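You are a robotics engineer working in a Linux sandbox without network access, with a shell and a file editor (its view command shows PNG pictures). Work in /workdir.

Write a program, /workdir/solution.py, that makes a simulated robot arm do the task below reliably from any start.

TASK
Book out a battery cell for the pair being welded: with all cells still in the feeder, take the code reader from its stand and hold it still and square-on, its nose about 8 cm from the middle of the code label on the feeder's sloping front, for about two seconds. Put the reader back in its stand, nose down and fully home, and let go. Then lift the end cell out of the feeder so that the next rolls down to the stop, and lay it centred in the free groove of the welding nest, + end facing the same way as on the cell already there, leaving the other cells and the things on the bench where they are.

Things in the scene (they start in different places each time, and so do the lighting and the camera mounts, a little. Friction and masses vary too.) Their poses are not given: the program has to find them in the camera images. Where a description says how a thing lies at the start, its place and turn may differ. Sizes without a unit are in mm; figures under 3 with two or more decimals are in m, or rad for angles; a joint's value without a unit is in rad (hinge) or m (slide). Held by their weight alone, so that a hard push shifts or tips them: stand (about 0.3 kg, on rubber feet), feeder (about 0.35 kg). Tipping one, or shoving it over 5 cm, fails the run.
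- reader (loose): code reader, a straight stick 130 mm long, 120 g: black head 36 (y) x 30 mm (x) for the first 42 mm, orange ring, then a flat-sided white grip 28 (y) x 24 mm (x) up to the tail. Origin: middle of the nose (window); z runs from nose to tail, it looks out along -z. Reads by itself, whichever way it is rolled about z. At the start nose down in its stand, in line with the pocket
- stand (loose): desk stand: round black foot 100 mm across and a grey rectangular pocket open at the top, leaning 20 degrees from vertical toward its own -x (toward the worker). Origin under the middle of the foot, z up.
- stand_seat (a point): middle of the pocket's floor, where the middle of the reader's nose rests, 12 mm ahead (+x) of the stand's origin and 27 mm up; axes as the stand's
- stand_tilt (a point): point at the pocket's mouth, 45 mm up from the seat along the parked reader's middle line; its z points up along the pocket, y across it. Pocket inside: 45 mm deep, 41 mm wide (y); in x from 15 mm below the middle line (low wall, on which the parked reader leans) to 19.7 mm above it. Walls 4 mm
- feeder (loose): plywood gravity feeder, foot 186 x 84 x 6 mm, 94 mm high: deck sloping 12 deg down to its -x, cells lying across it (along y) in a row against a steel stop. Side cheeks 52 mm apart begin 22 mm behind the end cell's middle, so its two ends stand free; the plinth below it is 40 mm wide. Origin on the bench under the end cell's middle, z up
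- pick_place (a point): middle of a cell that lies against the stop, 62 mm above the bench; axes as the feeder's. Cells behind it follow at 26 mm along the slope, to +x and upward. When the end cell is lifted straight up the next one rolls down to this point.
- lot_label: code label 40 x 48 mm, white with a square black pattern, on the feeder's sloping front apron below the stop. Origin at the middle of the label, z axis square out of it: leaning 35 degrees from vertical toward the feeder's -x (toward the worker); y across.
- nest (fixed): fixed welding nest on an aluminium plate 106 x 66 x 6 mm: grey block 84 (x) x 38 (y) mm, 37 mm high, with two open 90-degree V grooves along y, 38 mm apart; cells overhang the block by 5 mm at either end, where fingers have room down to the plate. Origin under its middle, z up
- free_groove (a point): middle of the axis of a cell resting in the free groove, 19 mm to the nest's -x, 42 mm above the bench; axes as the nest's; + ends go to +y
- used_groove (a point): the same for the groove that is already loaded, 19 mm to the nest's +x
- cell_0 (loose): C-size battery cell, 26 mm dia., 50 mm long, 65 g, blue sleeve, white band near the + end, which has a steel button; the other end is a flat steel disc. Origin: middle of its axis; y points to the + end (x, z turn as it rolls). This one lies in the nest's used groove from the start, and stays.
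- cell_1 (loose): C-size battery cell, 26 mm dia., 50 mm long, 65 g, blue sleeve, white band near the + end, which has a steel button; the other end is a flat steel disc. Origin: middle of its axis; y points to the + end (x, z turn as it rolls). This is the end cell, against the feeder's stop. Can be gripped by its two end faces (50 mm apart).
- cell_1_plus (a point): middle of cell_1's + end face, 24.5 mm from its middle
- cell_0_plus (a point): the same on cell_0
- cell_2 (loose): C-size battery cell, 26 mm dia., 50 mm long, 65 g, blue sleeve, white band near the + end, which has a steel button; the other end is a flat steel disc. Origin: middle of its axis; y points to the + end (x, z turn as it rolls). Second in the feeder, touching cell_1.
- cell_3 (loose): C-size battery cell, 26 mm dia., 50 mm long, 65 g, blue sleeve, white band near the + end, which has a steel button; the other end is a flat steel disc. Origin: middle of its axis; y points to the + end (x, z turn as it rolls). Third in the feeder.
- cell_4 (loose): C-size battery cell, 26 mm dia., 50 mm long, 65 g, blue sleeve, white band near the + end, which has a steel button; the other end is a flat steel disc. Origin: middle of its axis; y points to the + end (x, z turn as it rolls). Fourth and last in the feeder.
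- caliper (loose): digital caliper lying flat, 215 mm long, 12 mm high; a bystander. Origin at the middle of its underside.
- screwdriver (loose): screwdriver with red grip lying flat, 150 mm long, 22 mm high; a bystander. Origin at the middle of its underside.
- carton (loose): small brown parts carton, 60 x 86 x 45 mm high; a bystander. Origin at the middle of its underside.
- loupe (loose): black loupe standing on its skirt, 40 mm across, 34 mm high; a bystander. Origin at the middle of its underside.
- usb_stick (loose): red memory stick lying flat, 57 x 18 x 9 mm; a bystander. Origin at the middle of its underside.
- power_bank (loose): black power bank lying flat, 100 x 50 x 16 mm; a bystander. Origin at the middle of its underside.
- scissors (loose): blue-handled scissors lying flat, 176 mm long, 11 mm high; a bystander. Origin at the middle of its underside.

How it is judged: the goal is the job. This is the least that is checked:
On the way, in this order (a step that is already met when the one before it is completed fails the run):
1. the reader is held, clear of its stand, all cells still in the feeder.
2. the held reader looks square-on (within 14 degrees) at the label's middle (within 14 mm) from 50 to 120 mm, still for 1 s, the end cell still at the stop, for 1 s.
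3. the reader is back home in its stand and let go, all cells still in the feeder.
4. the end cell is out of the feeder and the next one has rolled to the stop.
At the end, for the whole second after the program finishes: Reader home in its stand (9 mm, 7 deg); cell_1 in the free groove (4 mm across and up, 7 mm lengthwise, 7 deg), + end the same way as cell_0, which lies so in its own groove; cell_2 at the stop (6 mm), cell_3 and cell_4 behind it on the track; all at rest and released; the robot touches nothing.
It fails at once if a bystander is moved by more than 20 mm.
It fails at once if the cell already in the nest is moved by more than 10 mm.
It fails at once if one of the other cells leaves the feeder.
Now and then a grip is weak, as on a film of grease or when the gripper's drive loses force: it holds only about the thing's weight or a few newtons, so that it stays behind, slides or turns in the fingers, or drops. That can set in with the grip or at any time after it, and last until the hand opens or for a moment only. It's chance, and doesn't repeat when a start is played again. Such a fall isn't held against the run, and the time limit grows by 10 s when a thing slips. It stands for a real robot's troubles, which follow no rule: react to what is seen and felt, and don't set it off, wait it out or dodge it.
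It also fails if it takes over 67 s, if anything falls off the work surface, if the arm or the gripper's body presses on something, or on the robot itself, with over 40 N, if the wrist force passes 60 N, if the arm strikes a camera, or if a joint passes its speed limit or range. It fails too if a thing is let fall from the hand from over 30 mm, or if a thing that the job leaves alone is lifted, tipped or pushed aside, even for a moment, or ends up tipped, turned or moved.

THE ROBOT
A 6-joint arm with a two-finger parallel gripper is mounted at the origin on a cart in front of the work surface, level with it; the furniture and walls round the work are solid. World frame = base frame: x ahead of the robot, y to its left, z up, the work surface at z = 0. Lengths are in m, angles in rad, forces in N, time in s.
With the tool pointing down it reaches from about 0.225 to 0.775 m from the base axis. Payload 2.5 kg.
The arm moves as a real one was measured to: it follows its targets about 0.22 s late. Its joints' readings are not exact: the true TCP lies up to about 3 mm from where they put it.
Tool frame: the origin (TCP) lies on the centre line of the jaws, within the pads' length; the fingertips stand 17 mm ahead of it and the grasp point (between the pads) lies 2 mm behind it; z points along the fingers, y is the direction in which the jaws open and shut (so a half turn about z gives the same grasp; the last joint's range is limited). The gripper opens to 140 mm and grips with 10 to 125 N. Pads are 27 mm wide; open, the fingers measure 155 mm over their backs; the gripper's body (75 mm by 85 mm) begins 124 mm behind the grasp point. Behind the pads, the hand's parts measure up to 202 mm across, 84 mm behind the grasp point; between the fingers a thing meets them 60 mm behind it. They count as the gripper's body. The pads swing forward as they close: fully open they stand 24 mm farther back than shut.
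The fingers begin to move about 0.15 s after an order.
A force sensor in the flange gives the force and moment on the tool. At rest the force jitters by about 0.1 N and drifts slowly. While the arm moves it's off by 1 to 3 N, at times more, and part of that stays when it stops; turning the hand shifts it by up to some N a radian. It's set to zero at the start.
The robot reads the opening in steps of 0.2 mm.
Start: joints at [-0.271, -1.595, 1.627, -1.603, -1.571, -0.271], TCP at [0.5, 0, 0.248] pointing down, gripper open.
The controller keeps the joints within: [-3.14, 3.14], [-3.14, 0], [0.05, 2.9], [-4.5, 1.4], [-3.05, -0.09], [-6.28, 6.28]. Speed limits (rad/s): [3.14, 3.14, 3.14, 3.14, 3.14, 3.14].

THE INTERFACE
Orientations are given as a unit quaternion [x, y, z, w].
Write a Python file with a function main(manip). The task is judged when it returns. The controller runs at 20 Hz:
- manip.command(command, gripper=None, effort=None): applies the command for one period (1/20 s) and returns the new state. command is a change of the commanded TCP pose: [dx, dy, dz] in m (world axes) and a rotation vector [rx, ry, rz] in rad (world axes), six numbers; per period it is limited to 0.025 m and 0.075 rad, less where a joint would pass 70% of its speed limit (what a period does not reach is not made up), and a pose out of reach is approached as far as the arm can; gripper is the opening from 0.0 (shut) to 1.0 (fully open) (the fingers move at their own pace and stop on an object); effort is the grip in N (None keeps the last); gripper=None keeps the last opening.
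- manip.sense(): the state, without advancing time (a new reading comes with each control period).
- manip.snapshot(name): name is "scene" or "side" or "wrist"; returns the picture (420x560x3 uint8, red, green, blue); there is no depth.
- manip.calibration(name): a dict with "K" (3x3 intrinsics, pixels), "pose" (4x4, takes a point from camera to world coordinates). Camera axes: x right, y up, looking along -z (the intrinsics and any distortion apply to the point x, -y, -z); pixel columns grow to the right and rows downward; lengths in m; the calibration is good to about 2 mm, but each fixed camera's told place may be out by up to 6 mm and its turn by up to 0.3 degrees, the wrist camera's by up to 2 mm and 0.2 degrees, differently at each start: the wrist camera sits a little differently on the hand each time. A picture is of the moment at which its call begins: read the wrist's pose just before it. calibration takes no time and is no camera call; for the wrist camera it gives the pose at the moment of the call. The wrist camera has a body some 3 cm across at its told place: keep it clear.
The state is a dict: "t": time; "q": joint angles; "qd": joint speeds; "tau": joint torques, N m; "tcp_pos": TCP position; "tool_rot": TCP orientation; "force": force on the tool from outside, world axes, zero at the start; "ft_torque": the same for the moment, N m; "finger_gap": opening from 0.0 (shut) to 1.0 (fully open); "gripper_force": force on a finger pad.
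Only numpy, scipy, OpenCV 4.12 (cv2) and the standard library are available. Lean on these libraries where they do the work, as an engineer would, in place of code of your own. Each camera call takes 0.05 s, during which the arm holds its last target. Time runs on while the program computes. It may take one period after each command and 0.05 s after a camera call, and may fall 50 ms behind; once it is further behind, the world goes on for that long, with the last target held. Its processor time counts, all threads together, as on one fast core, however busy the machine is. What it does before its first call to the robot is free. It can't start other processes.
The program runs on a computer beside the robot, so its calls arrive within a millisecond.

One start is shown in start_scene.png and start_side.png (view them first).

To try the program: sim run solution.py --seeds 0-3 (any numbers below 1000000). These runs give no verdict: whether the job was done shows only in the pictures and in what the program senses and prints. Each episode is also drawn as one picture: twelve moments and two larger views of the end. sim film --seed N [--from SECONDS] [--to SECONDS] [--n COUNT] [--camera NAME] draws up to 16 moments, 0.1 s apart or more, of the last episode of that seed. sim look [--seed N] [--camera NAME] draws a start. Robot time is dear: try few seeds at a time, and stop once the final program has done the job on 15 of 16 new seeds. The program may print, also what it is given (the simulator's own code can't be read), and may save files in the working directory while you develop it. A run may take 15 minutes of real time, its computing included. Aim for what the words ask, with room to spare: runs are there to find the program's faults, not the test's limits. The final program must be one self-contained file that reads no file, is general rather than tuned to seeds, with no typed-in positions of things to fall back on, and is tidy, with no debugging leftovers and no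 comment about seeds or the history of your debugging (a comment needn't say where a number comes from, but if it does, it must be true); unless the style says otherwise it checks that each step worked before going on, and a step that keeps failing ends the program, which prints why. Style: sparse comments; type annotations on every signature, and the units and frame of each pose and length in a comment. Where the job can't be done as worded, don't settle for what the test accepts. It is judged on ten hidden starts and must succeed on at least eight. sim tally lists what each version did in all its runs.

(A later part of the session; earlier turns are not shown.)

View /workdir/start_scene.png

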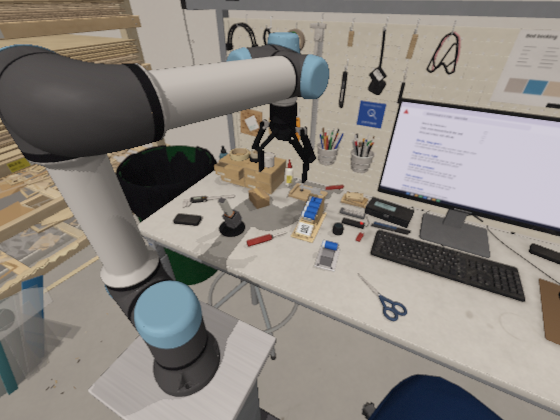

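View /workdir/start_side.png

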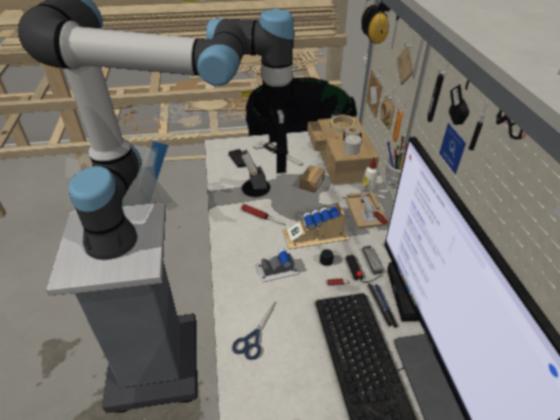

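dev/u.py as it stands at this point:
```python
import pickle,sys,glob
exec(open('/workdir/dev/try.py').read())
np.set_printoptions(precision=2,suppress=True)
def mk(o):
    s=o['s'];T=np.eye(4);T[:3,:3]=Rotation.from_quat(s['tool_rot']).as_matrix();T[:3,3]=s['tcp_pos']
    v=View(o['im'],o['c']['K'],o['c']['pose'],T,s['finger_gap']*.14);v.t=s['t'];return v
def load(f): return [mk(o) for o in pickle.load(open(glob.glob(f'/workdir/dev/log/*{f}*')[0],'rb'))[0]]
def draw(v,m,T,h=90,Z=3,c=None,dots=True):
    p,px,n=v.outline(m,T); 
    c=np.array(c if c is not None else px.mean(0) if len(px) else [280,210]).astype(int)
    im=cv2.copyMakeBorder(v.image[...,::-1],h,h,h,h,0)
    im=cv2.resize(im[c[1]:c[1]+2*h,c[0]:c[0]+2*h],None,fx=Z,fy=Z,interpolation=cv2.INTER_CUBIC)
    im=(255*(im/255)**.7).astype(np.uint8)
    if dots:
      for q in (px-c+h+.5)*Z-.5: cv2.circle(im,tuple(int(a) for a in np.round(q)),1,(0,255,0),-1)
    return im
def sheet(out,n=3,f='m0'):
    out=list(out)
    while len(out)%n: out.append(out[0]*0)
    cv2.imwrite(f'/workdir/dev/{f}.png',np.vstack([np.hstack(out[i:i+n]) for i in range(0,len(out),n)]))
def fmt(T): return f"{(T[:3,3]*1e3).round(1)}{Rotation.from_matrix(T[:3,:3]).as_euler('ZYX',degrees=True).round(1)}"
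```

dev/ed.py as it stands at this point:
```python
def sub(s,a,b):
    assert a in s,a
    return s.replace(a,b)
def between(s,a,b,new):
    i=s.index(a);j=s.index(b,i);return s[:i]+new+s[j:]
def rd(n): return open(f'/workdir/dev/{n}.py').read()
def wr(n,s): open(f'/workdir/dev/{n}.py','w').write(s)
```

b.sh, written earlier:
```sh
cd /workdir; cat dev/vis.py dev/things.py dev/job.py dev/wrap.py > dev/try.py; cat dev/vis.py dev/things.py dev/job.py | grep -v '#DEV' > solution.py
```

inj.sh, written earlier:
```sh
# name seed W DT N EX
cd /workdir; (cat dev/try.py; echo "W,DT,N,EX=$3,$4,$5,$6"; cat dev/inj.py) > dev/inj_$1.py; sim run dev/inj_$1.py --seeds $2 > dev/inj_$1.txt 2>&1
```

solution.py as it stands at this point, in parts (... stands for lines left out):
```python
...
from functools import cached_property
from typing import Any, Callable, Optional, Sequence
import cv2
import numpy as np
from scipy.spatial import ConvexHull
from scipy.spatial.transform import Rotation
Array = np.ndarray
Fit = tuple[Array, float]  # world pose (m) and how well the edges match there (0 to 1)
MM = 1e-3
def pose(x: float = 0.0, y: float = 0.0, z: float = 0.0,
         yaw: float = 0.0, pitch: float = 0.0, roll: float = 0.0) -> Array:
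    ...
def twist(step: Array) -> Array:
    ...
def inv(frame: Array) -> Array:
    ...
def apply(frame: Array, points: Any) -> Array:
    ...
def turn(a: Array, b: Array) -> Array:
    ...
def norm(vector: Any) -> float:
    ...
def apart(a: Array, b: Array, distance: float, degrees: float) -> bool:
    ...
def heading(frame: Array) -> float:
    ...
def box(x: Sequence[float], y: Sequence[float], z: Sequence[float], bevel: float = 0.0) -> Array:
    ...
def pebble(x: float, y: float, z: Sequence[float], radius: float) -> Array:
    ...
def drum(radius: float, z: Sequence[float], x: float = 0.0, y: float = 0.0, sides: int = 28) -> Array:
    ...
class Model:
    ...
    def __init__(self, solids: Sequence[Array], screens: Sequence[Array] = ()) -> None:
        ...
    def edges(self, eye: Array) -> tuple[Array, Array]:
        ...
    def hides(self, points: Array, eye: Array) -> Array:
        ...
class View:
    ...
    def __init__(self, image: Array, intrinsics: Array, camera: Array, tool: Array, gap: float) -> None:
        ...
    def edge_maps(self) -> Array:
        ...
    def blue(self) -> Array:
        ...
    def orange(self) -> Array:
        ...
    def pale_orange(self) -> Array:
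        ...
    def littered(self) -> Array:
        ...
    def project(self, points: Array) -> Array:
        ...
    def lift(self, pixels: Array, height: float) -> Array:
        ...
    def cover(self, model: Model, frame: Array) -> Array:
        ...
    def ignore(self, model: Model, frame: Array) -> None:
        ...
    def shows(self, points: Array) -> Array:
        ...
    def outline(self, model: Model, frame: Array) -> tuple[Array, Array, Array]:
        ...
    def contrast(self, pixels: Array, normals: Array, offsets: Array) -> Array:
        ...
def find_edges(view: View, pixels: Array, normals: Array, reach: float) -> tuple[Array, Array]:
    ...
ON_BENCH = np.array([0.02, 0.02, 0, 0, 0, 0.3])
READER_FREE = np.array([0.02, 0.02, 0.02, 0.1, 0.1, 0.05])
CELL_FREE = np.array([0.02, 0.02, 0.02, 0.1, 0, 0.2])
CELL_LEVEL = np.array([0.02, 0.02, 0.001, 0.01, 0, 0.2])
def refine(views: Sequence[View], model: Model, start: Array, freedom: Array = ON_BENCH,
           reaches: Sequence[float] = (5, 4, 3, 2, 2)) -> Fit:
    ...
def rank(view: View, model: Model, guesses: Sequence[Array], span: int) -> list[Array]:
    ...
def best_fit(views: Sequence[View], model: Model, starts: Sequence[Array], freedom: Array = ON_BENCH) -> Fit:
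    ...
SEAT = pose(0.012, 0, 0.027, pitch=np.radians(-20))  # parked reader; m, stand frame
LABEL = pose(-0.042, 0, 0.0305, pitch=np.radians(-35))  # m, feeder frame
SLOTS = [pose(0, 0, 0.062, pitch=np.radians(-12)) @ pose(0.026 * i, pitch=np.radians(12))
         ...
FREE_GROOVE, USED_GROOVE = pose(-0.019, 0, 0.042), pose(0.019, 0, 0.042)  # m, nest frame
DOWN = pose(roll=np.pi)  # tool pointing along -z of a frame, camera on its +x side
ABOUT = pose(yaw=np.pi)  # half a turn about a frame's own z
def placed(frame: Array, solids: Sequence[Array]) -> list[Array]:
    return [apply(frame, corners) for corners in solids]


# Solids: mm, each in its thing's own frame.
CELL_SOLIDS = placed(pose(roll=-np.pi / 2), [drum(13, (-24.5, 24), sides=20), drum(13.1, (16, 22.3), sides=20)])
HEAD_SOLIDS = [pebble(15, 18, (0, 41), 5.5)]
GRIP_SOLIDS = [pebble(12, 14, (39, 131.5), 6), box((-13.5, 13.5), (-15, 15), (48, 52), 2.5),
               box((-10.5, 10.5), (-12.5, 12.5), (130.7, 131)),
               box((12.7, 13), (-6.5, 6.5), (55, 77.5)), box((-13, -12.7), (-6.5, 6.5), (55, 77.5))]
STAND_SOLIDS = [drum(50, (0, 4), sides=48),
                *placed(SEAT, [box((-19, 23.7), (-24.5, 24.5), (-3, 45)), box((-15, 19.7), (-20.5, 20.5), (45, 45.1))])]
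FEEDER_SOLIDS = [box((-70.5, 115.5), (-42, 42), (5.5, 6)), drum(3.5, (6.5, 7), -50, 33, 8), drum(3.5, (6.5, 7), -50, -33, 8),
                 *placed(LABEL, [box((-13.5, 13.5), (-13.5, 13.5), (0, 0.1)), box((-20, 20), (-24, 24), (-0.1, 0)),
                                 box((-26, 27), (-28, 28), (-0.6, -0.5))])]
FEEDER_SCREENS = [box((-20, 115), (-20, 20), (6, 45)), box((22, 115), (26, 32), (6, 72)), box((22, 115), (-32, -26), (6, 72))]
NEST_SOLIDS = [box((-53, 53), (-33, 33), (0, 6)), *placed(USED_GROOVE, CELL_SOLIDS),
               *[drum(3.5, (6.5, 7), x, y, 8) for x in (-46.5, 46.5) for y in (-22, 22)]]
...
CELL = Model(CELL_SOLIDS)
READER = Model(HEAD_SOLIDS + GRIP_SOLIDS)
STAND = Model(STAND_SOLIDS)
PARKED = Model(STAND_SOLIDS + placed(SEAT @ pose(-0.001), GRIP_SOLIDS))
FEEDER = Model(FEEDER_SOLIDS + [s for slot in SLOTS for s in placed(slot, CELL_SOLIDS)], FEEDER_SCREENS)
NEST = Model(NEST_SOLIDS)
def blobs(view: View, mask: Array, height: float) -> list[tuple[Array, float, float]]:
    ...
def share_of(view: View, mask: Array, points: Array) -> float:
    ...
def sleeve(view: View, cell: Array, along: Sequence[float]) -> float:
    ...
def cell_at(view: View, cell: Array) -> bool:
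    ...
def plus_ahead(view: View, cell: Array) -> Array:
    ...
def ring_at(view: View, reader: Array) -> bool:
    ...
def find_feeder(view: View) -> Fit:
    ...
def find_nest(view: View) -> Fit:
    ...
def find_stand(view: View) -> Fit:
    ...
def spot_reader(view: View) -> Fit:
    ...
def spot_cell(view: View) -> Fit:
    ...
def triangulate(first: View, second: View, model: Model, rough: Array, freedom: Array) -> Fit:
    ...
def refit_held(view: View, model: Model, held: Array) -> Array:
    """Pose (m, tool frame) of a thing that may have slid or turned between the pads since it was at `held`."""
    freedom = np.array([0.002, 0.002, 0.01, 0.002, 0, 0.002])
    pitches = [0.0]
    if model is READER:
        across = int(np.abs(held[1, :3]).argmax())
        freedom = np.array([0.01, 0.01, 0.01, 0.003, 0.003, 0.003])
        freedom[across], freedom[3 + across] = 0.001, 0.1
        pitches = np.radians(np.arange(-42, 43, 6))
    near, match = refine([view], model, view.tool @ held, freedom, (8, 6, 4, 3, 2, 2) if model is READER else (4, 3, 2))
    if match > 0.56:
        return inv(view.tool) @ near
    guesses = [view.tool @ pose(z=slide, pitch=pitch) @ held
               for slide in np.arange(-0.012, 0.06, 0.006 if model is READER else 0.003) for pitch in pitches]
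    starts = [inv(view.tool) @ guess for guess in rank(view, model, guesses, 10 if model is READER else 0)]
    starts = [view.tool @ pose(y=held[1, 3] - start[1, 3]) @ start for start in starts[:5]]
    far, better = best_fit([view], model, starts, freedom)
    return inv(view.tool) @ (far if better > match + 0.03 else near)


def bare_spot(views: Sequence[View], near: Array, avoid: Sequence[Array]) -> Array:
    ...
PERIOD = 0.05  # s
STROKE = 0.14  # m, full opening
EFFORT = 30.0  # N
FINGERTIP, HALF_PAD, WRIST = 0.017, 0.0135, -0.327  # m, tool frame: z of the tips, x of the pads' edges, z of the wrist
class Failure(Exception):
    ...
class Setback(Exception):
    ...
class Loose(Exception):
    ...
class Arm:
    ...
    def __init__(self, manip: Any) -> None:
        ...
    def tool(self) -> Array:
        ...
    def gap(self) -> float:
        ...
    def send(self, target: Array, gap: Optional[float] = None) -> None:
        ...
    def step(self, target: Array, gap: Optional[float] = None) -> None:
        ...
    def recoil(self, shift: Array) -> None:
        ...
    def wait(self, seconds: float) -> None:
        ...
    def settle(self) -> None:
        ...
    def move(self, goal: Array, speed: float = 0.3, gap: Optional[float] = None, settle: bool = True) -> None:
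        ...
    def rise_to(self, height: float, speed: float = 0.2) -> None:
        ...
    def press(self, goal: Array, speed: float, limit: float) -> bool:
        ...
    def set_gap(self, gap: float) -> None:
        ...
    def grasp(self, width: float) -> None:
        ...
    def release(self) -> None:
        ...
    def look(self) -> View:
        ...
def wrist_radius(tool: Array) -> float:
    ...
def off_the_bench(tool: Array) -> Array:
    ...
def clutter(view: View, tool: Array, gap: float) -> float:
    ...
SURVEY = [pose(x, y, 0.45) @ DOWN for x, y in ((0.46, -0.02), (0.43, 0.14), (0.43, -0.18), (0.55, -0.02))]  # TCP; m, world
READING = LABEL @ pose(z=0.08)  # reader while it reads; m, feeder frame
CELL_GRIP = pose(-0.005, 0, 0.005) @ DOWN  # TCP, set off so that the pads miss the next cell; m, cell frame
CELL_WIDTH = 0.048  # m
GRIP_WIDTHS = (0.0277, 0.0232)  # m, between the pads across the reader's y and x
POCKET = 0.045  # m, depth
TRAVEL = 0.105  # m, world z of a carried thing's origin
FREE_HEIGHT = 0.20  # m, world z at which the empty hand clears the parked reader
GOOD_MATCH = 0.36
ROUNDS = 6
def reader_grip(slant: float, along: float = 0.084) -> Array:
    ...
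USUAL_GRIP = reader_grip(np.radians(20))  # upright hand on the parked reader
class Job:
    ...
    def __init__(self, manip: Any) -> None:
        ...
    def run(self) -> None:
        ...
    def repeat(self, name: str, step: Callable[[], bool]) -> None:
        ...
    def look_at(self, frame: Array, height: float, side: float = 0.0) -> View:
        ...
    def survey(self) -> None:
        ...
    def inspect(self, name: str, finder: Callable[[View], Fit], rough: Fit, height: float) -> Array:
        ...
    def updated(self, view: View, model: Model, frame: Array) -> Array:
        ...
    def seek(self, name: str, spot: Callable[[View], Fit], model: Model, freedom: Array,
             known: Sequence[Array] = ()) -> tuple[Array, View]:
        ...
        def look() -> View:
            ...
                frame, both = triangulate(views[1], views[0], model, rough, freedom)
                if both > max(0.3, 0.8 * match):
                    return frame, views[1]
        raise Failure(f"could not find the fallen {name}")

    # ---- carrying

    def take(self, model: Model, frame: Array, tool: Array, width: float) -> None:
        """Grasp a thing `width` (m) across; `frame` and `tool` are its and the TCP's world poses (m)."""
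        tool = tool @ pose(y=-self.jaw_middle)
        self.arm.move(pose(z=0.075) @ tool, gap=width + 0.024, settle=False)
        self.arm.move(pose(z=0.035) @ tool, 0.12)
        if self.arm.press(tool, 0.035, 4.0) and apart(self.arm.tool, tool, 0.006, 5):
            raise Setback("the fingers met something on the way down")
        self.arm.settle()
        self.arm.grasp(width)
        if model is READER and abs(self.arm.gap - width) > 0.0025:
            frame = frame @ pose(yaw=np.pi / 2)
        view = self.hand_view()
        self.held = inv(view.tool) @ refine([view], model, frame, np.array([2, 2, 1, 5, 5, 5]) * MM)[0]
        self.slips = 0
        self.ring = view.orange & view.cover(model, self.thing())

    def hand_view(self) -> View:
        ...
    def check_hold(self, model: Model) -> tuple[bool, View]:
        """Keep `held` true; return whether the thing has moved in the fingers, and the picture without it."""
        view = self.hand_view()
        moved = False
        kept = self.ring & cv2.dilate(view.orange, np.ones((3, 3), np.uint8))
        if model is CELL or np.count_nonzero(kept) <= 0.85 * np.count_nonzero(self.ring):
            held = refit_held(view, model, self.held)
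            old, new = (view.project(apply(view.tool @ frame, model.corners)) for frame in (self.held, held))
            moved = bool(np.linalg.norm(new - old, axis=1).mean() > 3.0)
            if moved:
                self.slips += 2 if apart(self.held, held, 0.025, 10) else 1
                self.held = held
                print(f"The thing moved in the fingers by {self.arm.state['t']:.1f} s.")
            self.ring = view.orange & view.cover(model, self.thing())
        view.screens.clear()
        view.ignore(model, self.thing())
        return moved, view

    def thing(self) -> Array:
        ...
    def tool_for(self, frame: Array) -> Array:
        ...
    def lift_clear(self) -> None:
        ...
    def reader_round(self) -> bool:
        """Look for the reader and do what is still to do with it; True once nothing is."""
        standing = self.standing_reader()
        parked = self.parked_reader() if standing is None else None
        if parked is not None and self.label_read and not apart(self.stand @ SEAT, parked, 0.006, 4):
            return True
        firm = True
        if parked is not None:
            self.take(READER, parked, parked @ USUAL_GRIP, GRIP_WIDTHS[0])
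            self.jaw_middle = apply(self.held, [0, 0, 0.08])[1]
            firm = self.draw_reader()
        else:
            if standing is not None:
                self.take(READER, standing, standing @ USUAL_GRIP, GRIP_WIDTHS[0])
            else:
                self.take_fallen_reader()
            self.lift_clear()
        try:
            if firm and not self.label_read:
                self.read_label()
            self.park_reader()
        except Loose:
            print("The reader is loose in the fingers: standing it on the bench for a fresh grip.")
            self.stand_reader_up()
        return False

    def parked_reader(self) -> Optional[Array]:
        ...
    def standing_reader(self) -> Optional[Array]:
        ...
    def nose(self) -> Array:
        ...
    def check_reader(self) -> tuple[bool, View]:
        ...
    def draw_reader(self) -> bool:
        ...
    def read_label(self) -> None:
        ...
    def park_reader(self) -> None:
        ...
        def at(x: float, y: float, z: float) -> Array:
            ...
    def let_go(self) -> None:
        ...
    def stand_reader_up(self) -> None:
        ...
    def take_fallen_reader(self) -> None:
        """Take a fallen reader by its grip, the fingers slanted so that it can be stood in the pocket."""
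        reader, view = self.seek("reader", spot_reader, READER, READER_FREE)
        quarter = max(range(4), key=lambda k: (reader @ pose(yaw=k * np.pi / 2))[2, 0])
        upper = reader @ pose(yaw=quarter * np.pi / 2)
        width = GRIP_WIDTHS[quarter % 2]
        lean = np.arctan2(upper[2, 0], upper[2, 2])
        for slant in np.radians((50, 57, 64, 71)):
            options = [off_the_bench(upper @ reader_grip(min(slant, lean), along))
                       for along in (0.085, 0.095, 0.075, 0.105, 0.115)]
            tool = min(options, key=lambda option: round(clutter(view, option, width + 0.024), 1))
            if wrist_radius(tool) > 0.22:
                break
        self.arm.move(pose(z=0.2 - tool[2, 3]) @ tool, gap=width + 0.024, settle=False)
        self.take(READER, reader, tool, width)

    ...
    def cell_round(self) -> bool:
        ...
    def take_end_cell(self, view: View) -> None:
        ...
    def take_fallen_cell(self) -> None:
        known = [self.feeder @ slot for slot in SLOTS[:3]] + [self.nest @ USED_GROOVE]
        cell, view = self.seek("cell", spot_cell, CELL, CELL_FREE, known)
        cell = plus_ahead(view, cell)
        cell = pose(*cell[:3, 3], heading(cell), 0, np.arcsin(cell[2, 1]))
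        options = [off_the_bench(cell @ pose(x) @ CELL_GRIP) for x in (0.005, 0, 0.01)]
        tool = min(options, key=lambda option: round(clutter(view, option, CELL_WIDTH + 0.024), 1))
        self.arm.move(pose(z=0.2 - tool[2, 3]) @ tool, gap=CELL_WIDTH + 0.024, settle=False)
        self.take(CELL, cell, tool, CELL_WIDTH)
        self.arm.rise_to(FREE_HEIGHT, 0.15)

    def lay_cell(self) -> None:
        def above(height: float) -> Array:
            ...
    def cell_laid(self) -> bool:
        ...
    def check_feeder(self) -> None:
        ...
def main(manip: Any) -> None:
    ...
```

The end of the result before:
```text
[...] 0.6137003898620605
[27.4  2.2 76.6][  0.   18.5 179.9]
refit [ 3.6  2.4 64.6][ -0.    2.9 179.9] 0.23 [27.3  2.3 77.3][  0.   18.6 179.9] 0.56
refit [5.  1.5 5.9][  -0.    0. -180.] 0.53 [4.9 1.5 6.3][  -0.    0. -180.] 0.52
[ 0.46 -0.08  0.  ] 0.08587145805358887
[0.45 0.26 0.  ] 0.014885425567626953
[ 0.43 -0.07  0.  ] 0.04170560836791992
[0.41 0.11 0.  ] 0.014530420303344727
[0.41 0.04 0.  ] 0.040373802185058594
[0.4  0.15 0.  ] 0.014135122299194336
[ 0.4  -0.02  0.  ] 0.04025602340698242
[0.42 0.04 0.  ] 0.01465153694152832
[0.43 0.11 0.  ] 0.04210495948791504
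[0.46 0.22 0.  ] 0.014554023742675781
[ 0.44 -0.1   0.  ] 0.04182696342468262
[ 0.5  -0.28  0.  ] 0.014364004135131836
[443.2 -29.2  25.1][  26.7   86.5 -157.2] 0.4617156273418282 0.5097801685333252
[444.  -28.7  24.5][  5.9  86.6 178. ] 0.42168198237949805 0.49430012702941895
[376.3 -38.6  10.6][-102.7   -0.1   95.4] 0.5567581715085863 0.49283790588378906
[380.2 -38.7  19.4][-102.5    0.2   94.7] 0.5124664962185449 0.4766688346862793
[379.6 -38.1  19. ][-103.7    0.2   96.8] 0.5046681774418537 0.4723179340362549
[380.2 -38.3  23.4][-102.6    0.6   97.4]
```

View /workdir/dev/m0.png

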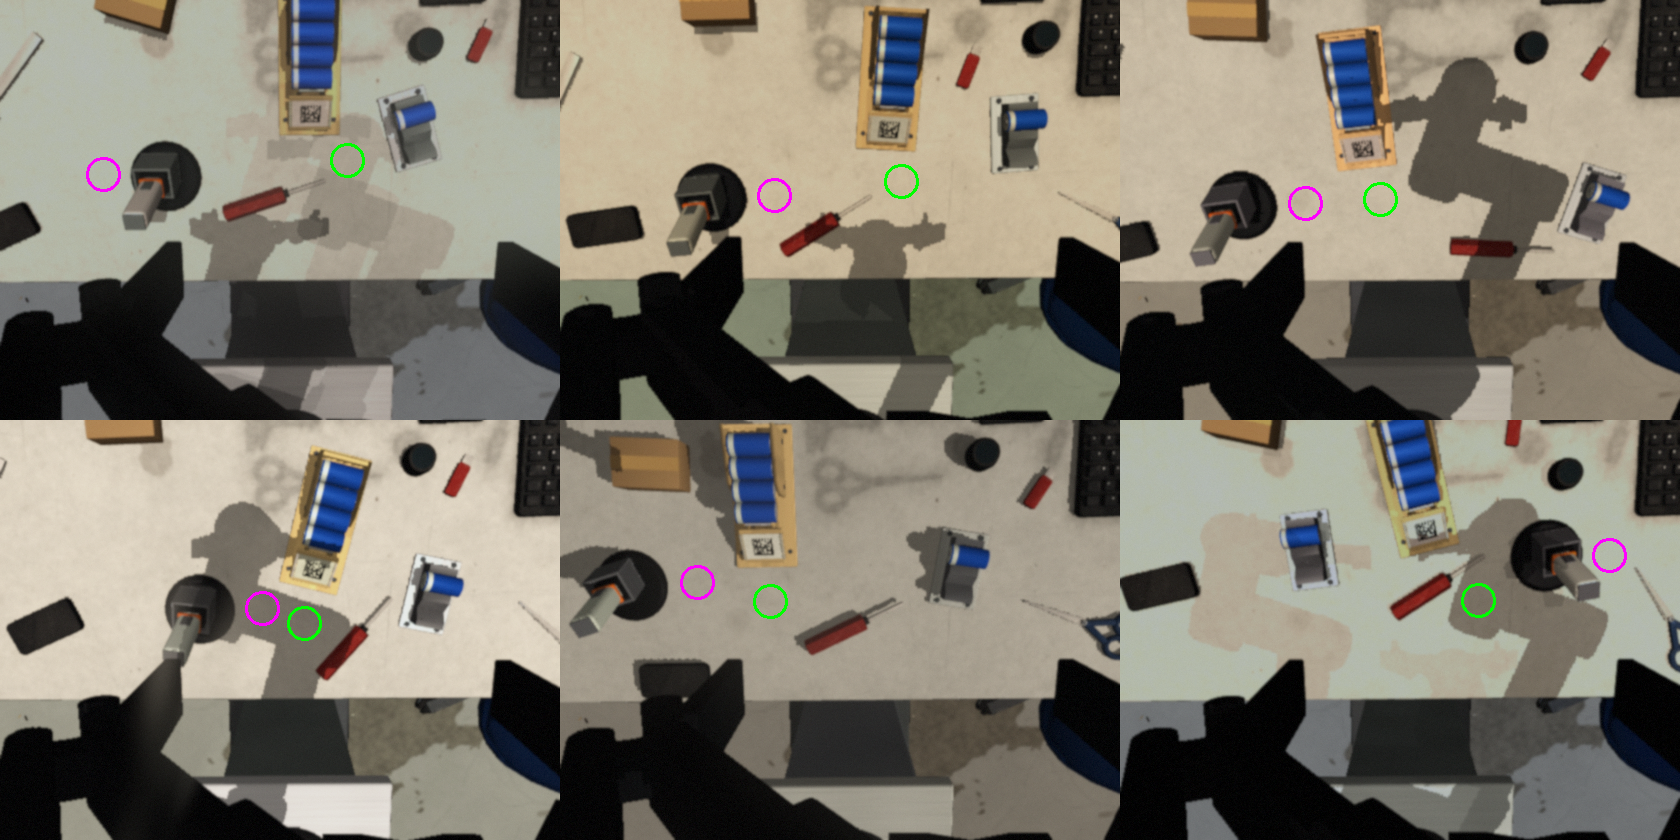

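```bash
cd /workdir; cat > dev/t8.py <<'E'
from u import *
S=[]
H=pose(.0275,.0015,.077,0,np.radians(18.5),np.pi)
for f in('bc35','3d7f','c59d','a92c'):
    v=load(f)[9];S.append((v,v.tool@H))
B=load('5ab1');S+=[(v,spot_reader(v)[0]) for v in B[17:19]]
for rx,ry in((13,15),(13.5,15.5)):
 for r0,r1 in((48,52),(49,52),(49,53),(48,51),(50,53),(50,52),(47,51)):
  m=Model(HEAD_SOLIDS+[GRIP_SOLIDS[0],box((-rx,rx),(-ry,ry),(r0,r1),2.5)]+GRIP_SOLIDS[2:])
  r=[refine([v],m,T,READER_FREE) for v,T in S];print(rx,r0,r1,np.array([x[1] for x in r]),fmt(inv(S[2][0].tool)@r[2][0]))
E
OMP_NUM_THREADS=1 python3 dev/t8.py
```

```text
13 48 52 [0.65 0.6  0.63 0.68 0.53 0.52] [28.6  1.5 76.5][  0.6  19.2 179.7]
13 49 52 [0.65 0.61 0.64 0.68 0.51 0.51] [28.7  1.5 76.3][  0.5  19.2 179.7]
13 49 53 [0.65 0.61 0.64 0.69 0.51 0.52] [28.7  1.5 76.5][  0.5  19.2 179.7]
13 48 51 [0.66 0.6  0.63 0.68 0.49 0.49] [28.7  1.5 76.4][  0.6  19.2 179.7]
13 50 53 [0.64 0.6  0.63 0.67 0.5  0.52] [28.8  1.5 76.2][  0.6  19.2 179.7]
13 50 52 [0.63 0.6  0.63 0.66 0.51 0.51] [28.8  1.5 76.1][  0.6  19.1 179.7]
13 47 51 [0.64 0.58 0.61 0.65 0.51 0.5 ] [28.8  1.5 76.2][  0.6  19.1 179.7]
13.5 48 52 [0.62 0.56 0.59 0.62 0.51 0.51] [28.8  1.5 76.4][  0.6  19.2 179.8]
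13.5 49 52 [0.64 0.58 0.61 0.65 0.5  0.5 ] [28.6  1.5 76.9][  0.6  19.3 179.8]
13.5 49 53 [0.64 0.58 0.61 0.65 0.5  0.5 ] [28.6  1.5 76.9][  0.6  19.3 179.8]
13.5 48 51 [0.63 0.58 0.61 0.64 0.49 0.49] [28.8  1.5 76.3][  0.6  19.2 179.7]
13.5 50 53 [0.63 0.58 0.62 0.66 0.49 0.51] [28.7  1.5 76.6][  0.5  19.2 179.7]
13.5 50 52 [0.64 0.59 0.63 0.67 0.51 0.51] [28.7  1.5 76.6][  0.5  19.2 179.7]
13.5 47 51 [0.63 0.59 0.62 0.65 0.51 0.5 ] [28.8  1.5 76.2][  0.5  19.2 179.7]
```

```bash
cd /workdir/dev; python3 - <<'E'
from ed import *
t=rd('things')
t=sub(t,'box((-13.5, 13.5), (-15, 15), (48, 52), 2.5)','box((-13, 13), (-15, 15), (48.5, 52.5), 2.5)')
t=sub(t,'match > 0.56','match > 0.55')
wr('things',t)
j=rd('job')
j=sub(j,'tool: Array, width: float) -> None:\n        """Grasp a thing `width` (m) across; `frame` and `tool` are its and the TCP\'s world poses (m)."""','tool: Array, width: float, doubt: float = 0.002) -> None:\n        """Grasp a thing `width` (m) across at the world pose `frame`, known to `doubt` (m), with the TCP at `tool`."""')
j=sub(j,'frame, np.array([2, 2, 1, 5, 5, 5]) * MM)[0]','frame, doubt * np.array([1, 1, 0.5, 3, 3, 3]), reaches)[0]')
j=sub(j,'''        view = self.hand_view()
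        self.held = inv''','''        view, reaches = self.hand_view(), np.maximum(2, np.round(doubt / MM * np.array([2, 1.5, 1, 0.6, 0.4, 0])))
        self.held = inv''')
j=sub(j,'standing @ USUAL_GRIP, GRIP_WIDTHS[0])','standing @ USUAL_GRIP, GRIP_WIDTHS[0], 0.003)')
j=sub(j,'self.take(READER, reader, tool, width)','self.take(READER, reader, tool, width, 0.006)')
j=sub(j,'self.take(CELL, cell, tool, CELL_WIDTH)','self.take(CELL, cell, tool, CELL_WIDTH, 0.003)')
wr('job',j)
E
sh b.sh; cat > inj2.py <<'E'
_cmd=_M.command
def _c(s,c,gripper=None,effort=None):
    st=s.m.sense();g=st['finger_gap']*140
    if not hasattr(s,'t0') and abs(g-W)<1 and st['gripper_force']>20: s.t0=st['t'];s.n=0;s.g=g-.1
    if hasattr(s,'t0') and st['t']>s.t0+DT and s.n>=0:
        if gripper is not None and gripper>.2: s.n=-1
        else:
            if s.n==0: print('INJECT',st['t'])
            s.n+=1; f=st['gripper_force']
            if s.n>4 and s.n%2: s.g+=EX if f>N else (-EX if f<.6*N else 0)
            gripper=s.g/140
            if s.n%3==0 and s.n<90: print('   ',round(st['t'],2),round(s.g,2),round(g,2),round(f,2))
    return _cmd(s,c,gripper,effort)
_M.command=_c
E
sed 's/inj.py/inj2.py/' inj.sh > inj2.sh; cd ..
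sh dev/inj.sh A 16 27.5 3.0 8 6 & sh dev/inj.sh B 19 27.5 4.6 8 6 & sh dev/inj.sh C 22 27.5 3.0 2 1.5 & sh dev/inj.sh E 21 47.6 1.4 8 6 & wait; grep -v -E "survey|updated" -h dev/inj_[ABCE].txt
```

```text
seed 16: ran (48.98 s, 0.72 s of it while the program computed)
  peaks (forces smoothed over 0.04 s; joint_speed as a share of its limit): {'wrist_N': 52.4, 'joint_speed': 0.43}
  printed:
    dev/log/21394_96ef.pkl
    nest [ 509.4 -168.1   -0. ][17.3  0.   0. ] 0.41
    feeder [572.4 -27.6   0. ][0.5 0.  0. ] 0.53
    stand [445.1 174.6  -0. ][-0.1  0.   0. ] 0.60
    parked [-1.3 -0.1  0.2][ 0.1  0.2 -0.1] 0.55
    Setback at 9.8 s: poor grip: 3 N on 28 mm, where 28 mm were expected
    parked [-1.3 -1.3  0.2][-0.   0.2  0.1] 0.53
    INJECT 12.075
    Setback at 12.9 s: the fingers met something on the way down
    parked [-1.8  1.4  0.2][ 0.2 -0.1 -0.3] 0.49
    take [28.7  1.4 78.9][  0.   20.  179.9] 0.51 t=17.4 f=29.5
    near [23.3  1.4 81. ][  0.   17.6 179.9] 0.62
    The thing moved in the fingers by 21.1 s.
    read [-0.2  0.  79.9][-0.  0.  0.] 0.00 t=23.8
    nose [1.3 0.  1.4][0. 0. 0.] 1.00
    parked [-0.9  0.2  0.2][ 0.1 -0.6 -0. ] 0.40
    take [4.8 0.8 5.2][  -0.   -0. -180.] 0.53 t=37.8 f=30.0
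    near [5.9 0.7 3.2][  -0.   -0. -180.] 0.56
    near [5.7 0.7 3.6][  -0.   -0. -180.] 0.57
    near [5.1 0.8 4.7][  -0.   -0. -180.] 0.61
    laid [ 0.  -0.2 -2.5][-0. -0. -0.] 0.00
    final [-0.  -0.1  0.1][-0.3 -0.  -0. ] 0.57
    Done: label read, reader home, cell in the nest, next cell at the stop.
seed 16 drawn, picture: /workdir/pics/film_24_16.png
1 run
seed 19: stopped at 24.12 s: the arm or the gripper's body pressed on something with over 40 N (24.12 s, 1.85 s of it while the program computed)
  peaks (forces smoothed over 0.04 s; joint_speed as a share of its limit): {'wrist_N': 2.01, 'joint_speed': 0.46}
  printed:
    dev/log/21394_2f23.pkl
    nest [ 445.  -198.4    0. ][-10.9   0.    0. ] 0.44
    feeder [523.2 -42.6   0. ][-13.6   0.    0. ] 0.56
    stand [424.8 127.6  -0. ][-6.7  0.   0. ] 0.60
    parked [-1.1 -0.1  0.3][0.1 0.  0.1] 0.58
    take [28.6  0.4 79.1][  -0.    19.9 -179.9] 0.61 t=9.2 f=29.3
    INJECT 13.6083
    near [26.4  0.5 91.2][  -0.    21.6 -180. ] 0.29
    refit [26.4  0.5 91.2][  -0.    21.6 -180. ] 0.29 [ 19.8   1.1 113.4][   0.    20.8 -179.9] 0.48
    The thing moved in the fingers by 13.9 s.
    The reader is loose in the fingers: standing it on the bench for a fresh grip.
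    Setback at 14.8 s: the thing slipped out of the hand
    parked [-0.3 -1.1  0.2][-0.  -0.1  0.5] 0.09
    spot [386.2   4.4   6.5][ -8.2  86.1 174.8] 0.60
    tri [390.    4.9  19. ][-10.3  84.9 171.9] 0.59 [389.9   4.5  19.3][ -8.1  84.6 174.6] 0.52
seed 19 drawn, picture: /workdir/pics/film_25_19.png
1 run
seed 22: ran (59.19 s, 1.84 s of it while the program computed)
  peaks (forces smoothed over 0.04 s; joint_speed as a share of its limit): {'wrist_N': 18.72, 'joint_speed': 0.53}
  printed:
    dev/log/21394_6281.pkl
    nest [508.8 138.3   0. ][7.6 0.  0. ] 0.41
    feeder [575.7 -12.4   0. ][14.5  0.   0. ] 0.56
    stand [ 498.9 -191.7    0. ][10.6  0.   0. ] 0.62
    parked [-1.3 -0.   0.3][-0.1  0.1 -0.1] 0.59
    take [28.7  1.6 79.1][   0.    19.9 -179.9] 0.60 t=9.1 f=29.5
    INJECT 11.9417
    near [24.3  0.1 81.9][   0.    18.2 -179.9] 0.19
    refit [24.3  0.1 81.9][   0.    18.2 -179.9] 0.19 [-17.4   0.9 141.6][   0.   -11.9 -179.9] 0.51
    The thing moved in the fingers by 12.5 s.
    The reader is loose in the fingers: standing it on the bench for a fresh grip.
    stood [432.7 -96.3  -5.8][14.4  0.   0. ] 0.00 t=18.1
    standing [-1.8 10.   0. ][-12.8   0.    0. ] 0.23
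    parked [-0.1 -0.6  0.1][-0.  -0.   0.1] 0.09
    spot [436.  -90.9  13.5][-53.7  89.2 112.1] 0.53
    tri [435.8 -90.7  14.3][  68.6   88.8 -124.8] 0.54 [436.8 -90.9  17.5][  15.8   86.7 -177.7] 0.51
    take [70.7  2.7 64.9][ 179.8  -56.3 -179.3] 0.60 t=30.0 f=30.0
    read [-0.  -1.2 79.9][-179.8   -0.    -0.1] 0.00 t=34.8
    nose [ 1.2 -0.   1.8][0. 0. 0.] 1.00
    parked [-1.3  0.1  0.3][-0.  -0.5 -0.3] 0.49
    take [5.3 1.3 5.2][  -0.   -0. -180.] 0.55 t=48.4 f=30.0
    near [6.  1.2 4.4][   0.   -0. -180.] 0.63
    near [5.5 1.3 5. ][   0.   -0. -180.] 0.69
    near [5.3 1.3 5.5][   0.   -0. -180.] 0.69
    laid [-0.2  0.  -0. ][ 0.  0. -0.] 0.00
    final [ 0.2  0.3 -0. ][-0.6  0.   0. ] 0.66
    Done: label read, reader home, cell in the nest, next cell at the stop.
seed 22 drawn, picture: /workdir/pics/film_27_22.png
1 run
seed 21: stopped at 39.58 s: the arm or the gripper's body pressed on something with over 40 N (gripper body on monitor_c1) (39.58 s, 1.06 s of it while the program computed)
  peaks (forces smoothed over 0.04 s; joint_speed as a share of its limit): {'wrist_N': 50.79, 'joint_speed': 0.45}
  printed:
    dev/log/21394_b07c.pkl
    nest [ 491.8 -183.9   -0. ][7.7 0.  0. ] 0.48
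    feeder [590.4 -45.9   0. ][-11.1   0.    0. ] 0.55
    stand [485.3 199.9  -0. ][-10.4   0.    0. ] 0.66
    parked [-1.   0.   0.4][0. 0. 0.] 0.60
    take [28.6  1.7 79. ][   0.    19.9 -180. ] 0.57 t=9.6 f=29.6
    read [-1.2  0.  80.7][-0.1  0.  -0.1] 0.00 t=15.4
    nose [1.2 0.  0.3][0. 0. 0.] 1.00
    parked [-1.8 -0.2  1.2][ 0.1 -1.1 -0.2] 0.52
    take [4.7 1.3 5.1][  0.  -0. 180.] 0.58 t=29.6 f=30.0
    near [5.8 1.2 3.4][  0.  -0. 180.] 0.63
    INJECT 30.8
    near [4.  1.1 9.1][ -0.  -0. 180.] 0.19
    refit [4.  1.1 9.1][ -0.  -0. 180.] 0.19 [ 5.8 -0.4 47.8][ -0.  -0. 180.] 0.47
    The thing moved in the fingers by 31.4 s.
    Setback at 31.6 s: the thing slipped out of the hand
    spot [594.9 -90.8  12.1][-115.7    0.1   -0.7] 0.27
    tri [ 732.6 -312.1   14.9][9.9 0.  0.3] 0.41 [ 729.9 -311.6   23.1][5.4 0.  0.1] 0.58
seed 21 drawn, picture: /workdir/pics/film_26_21.png
1 run
```

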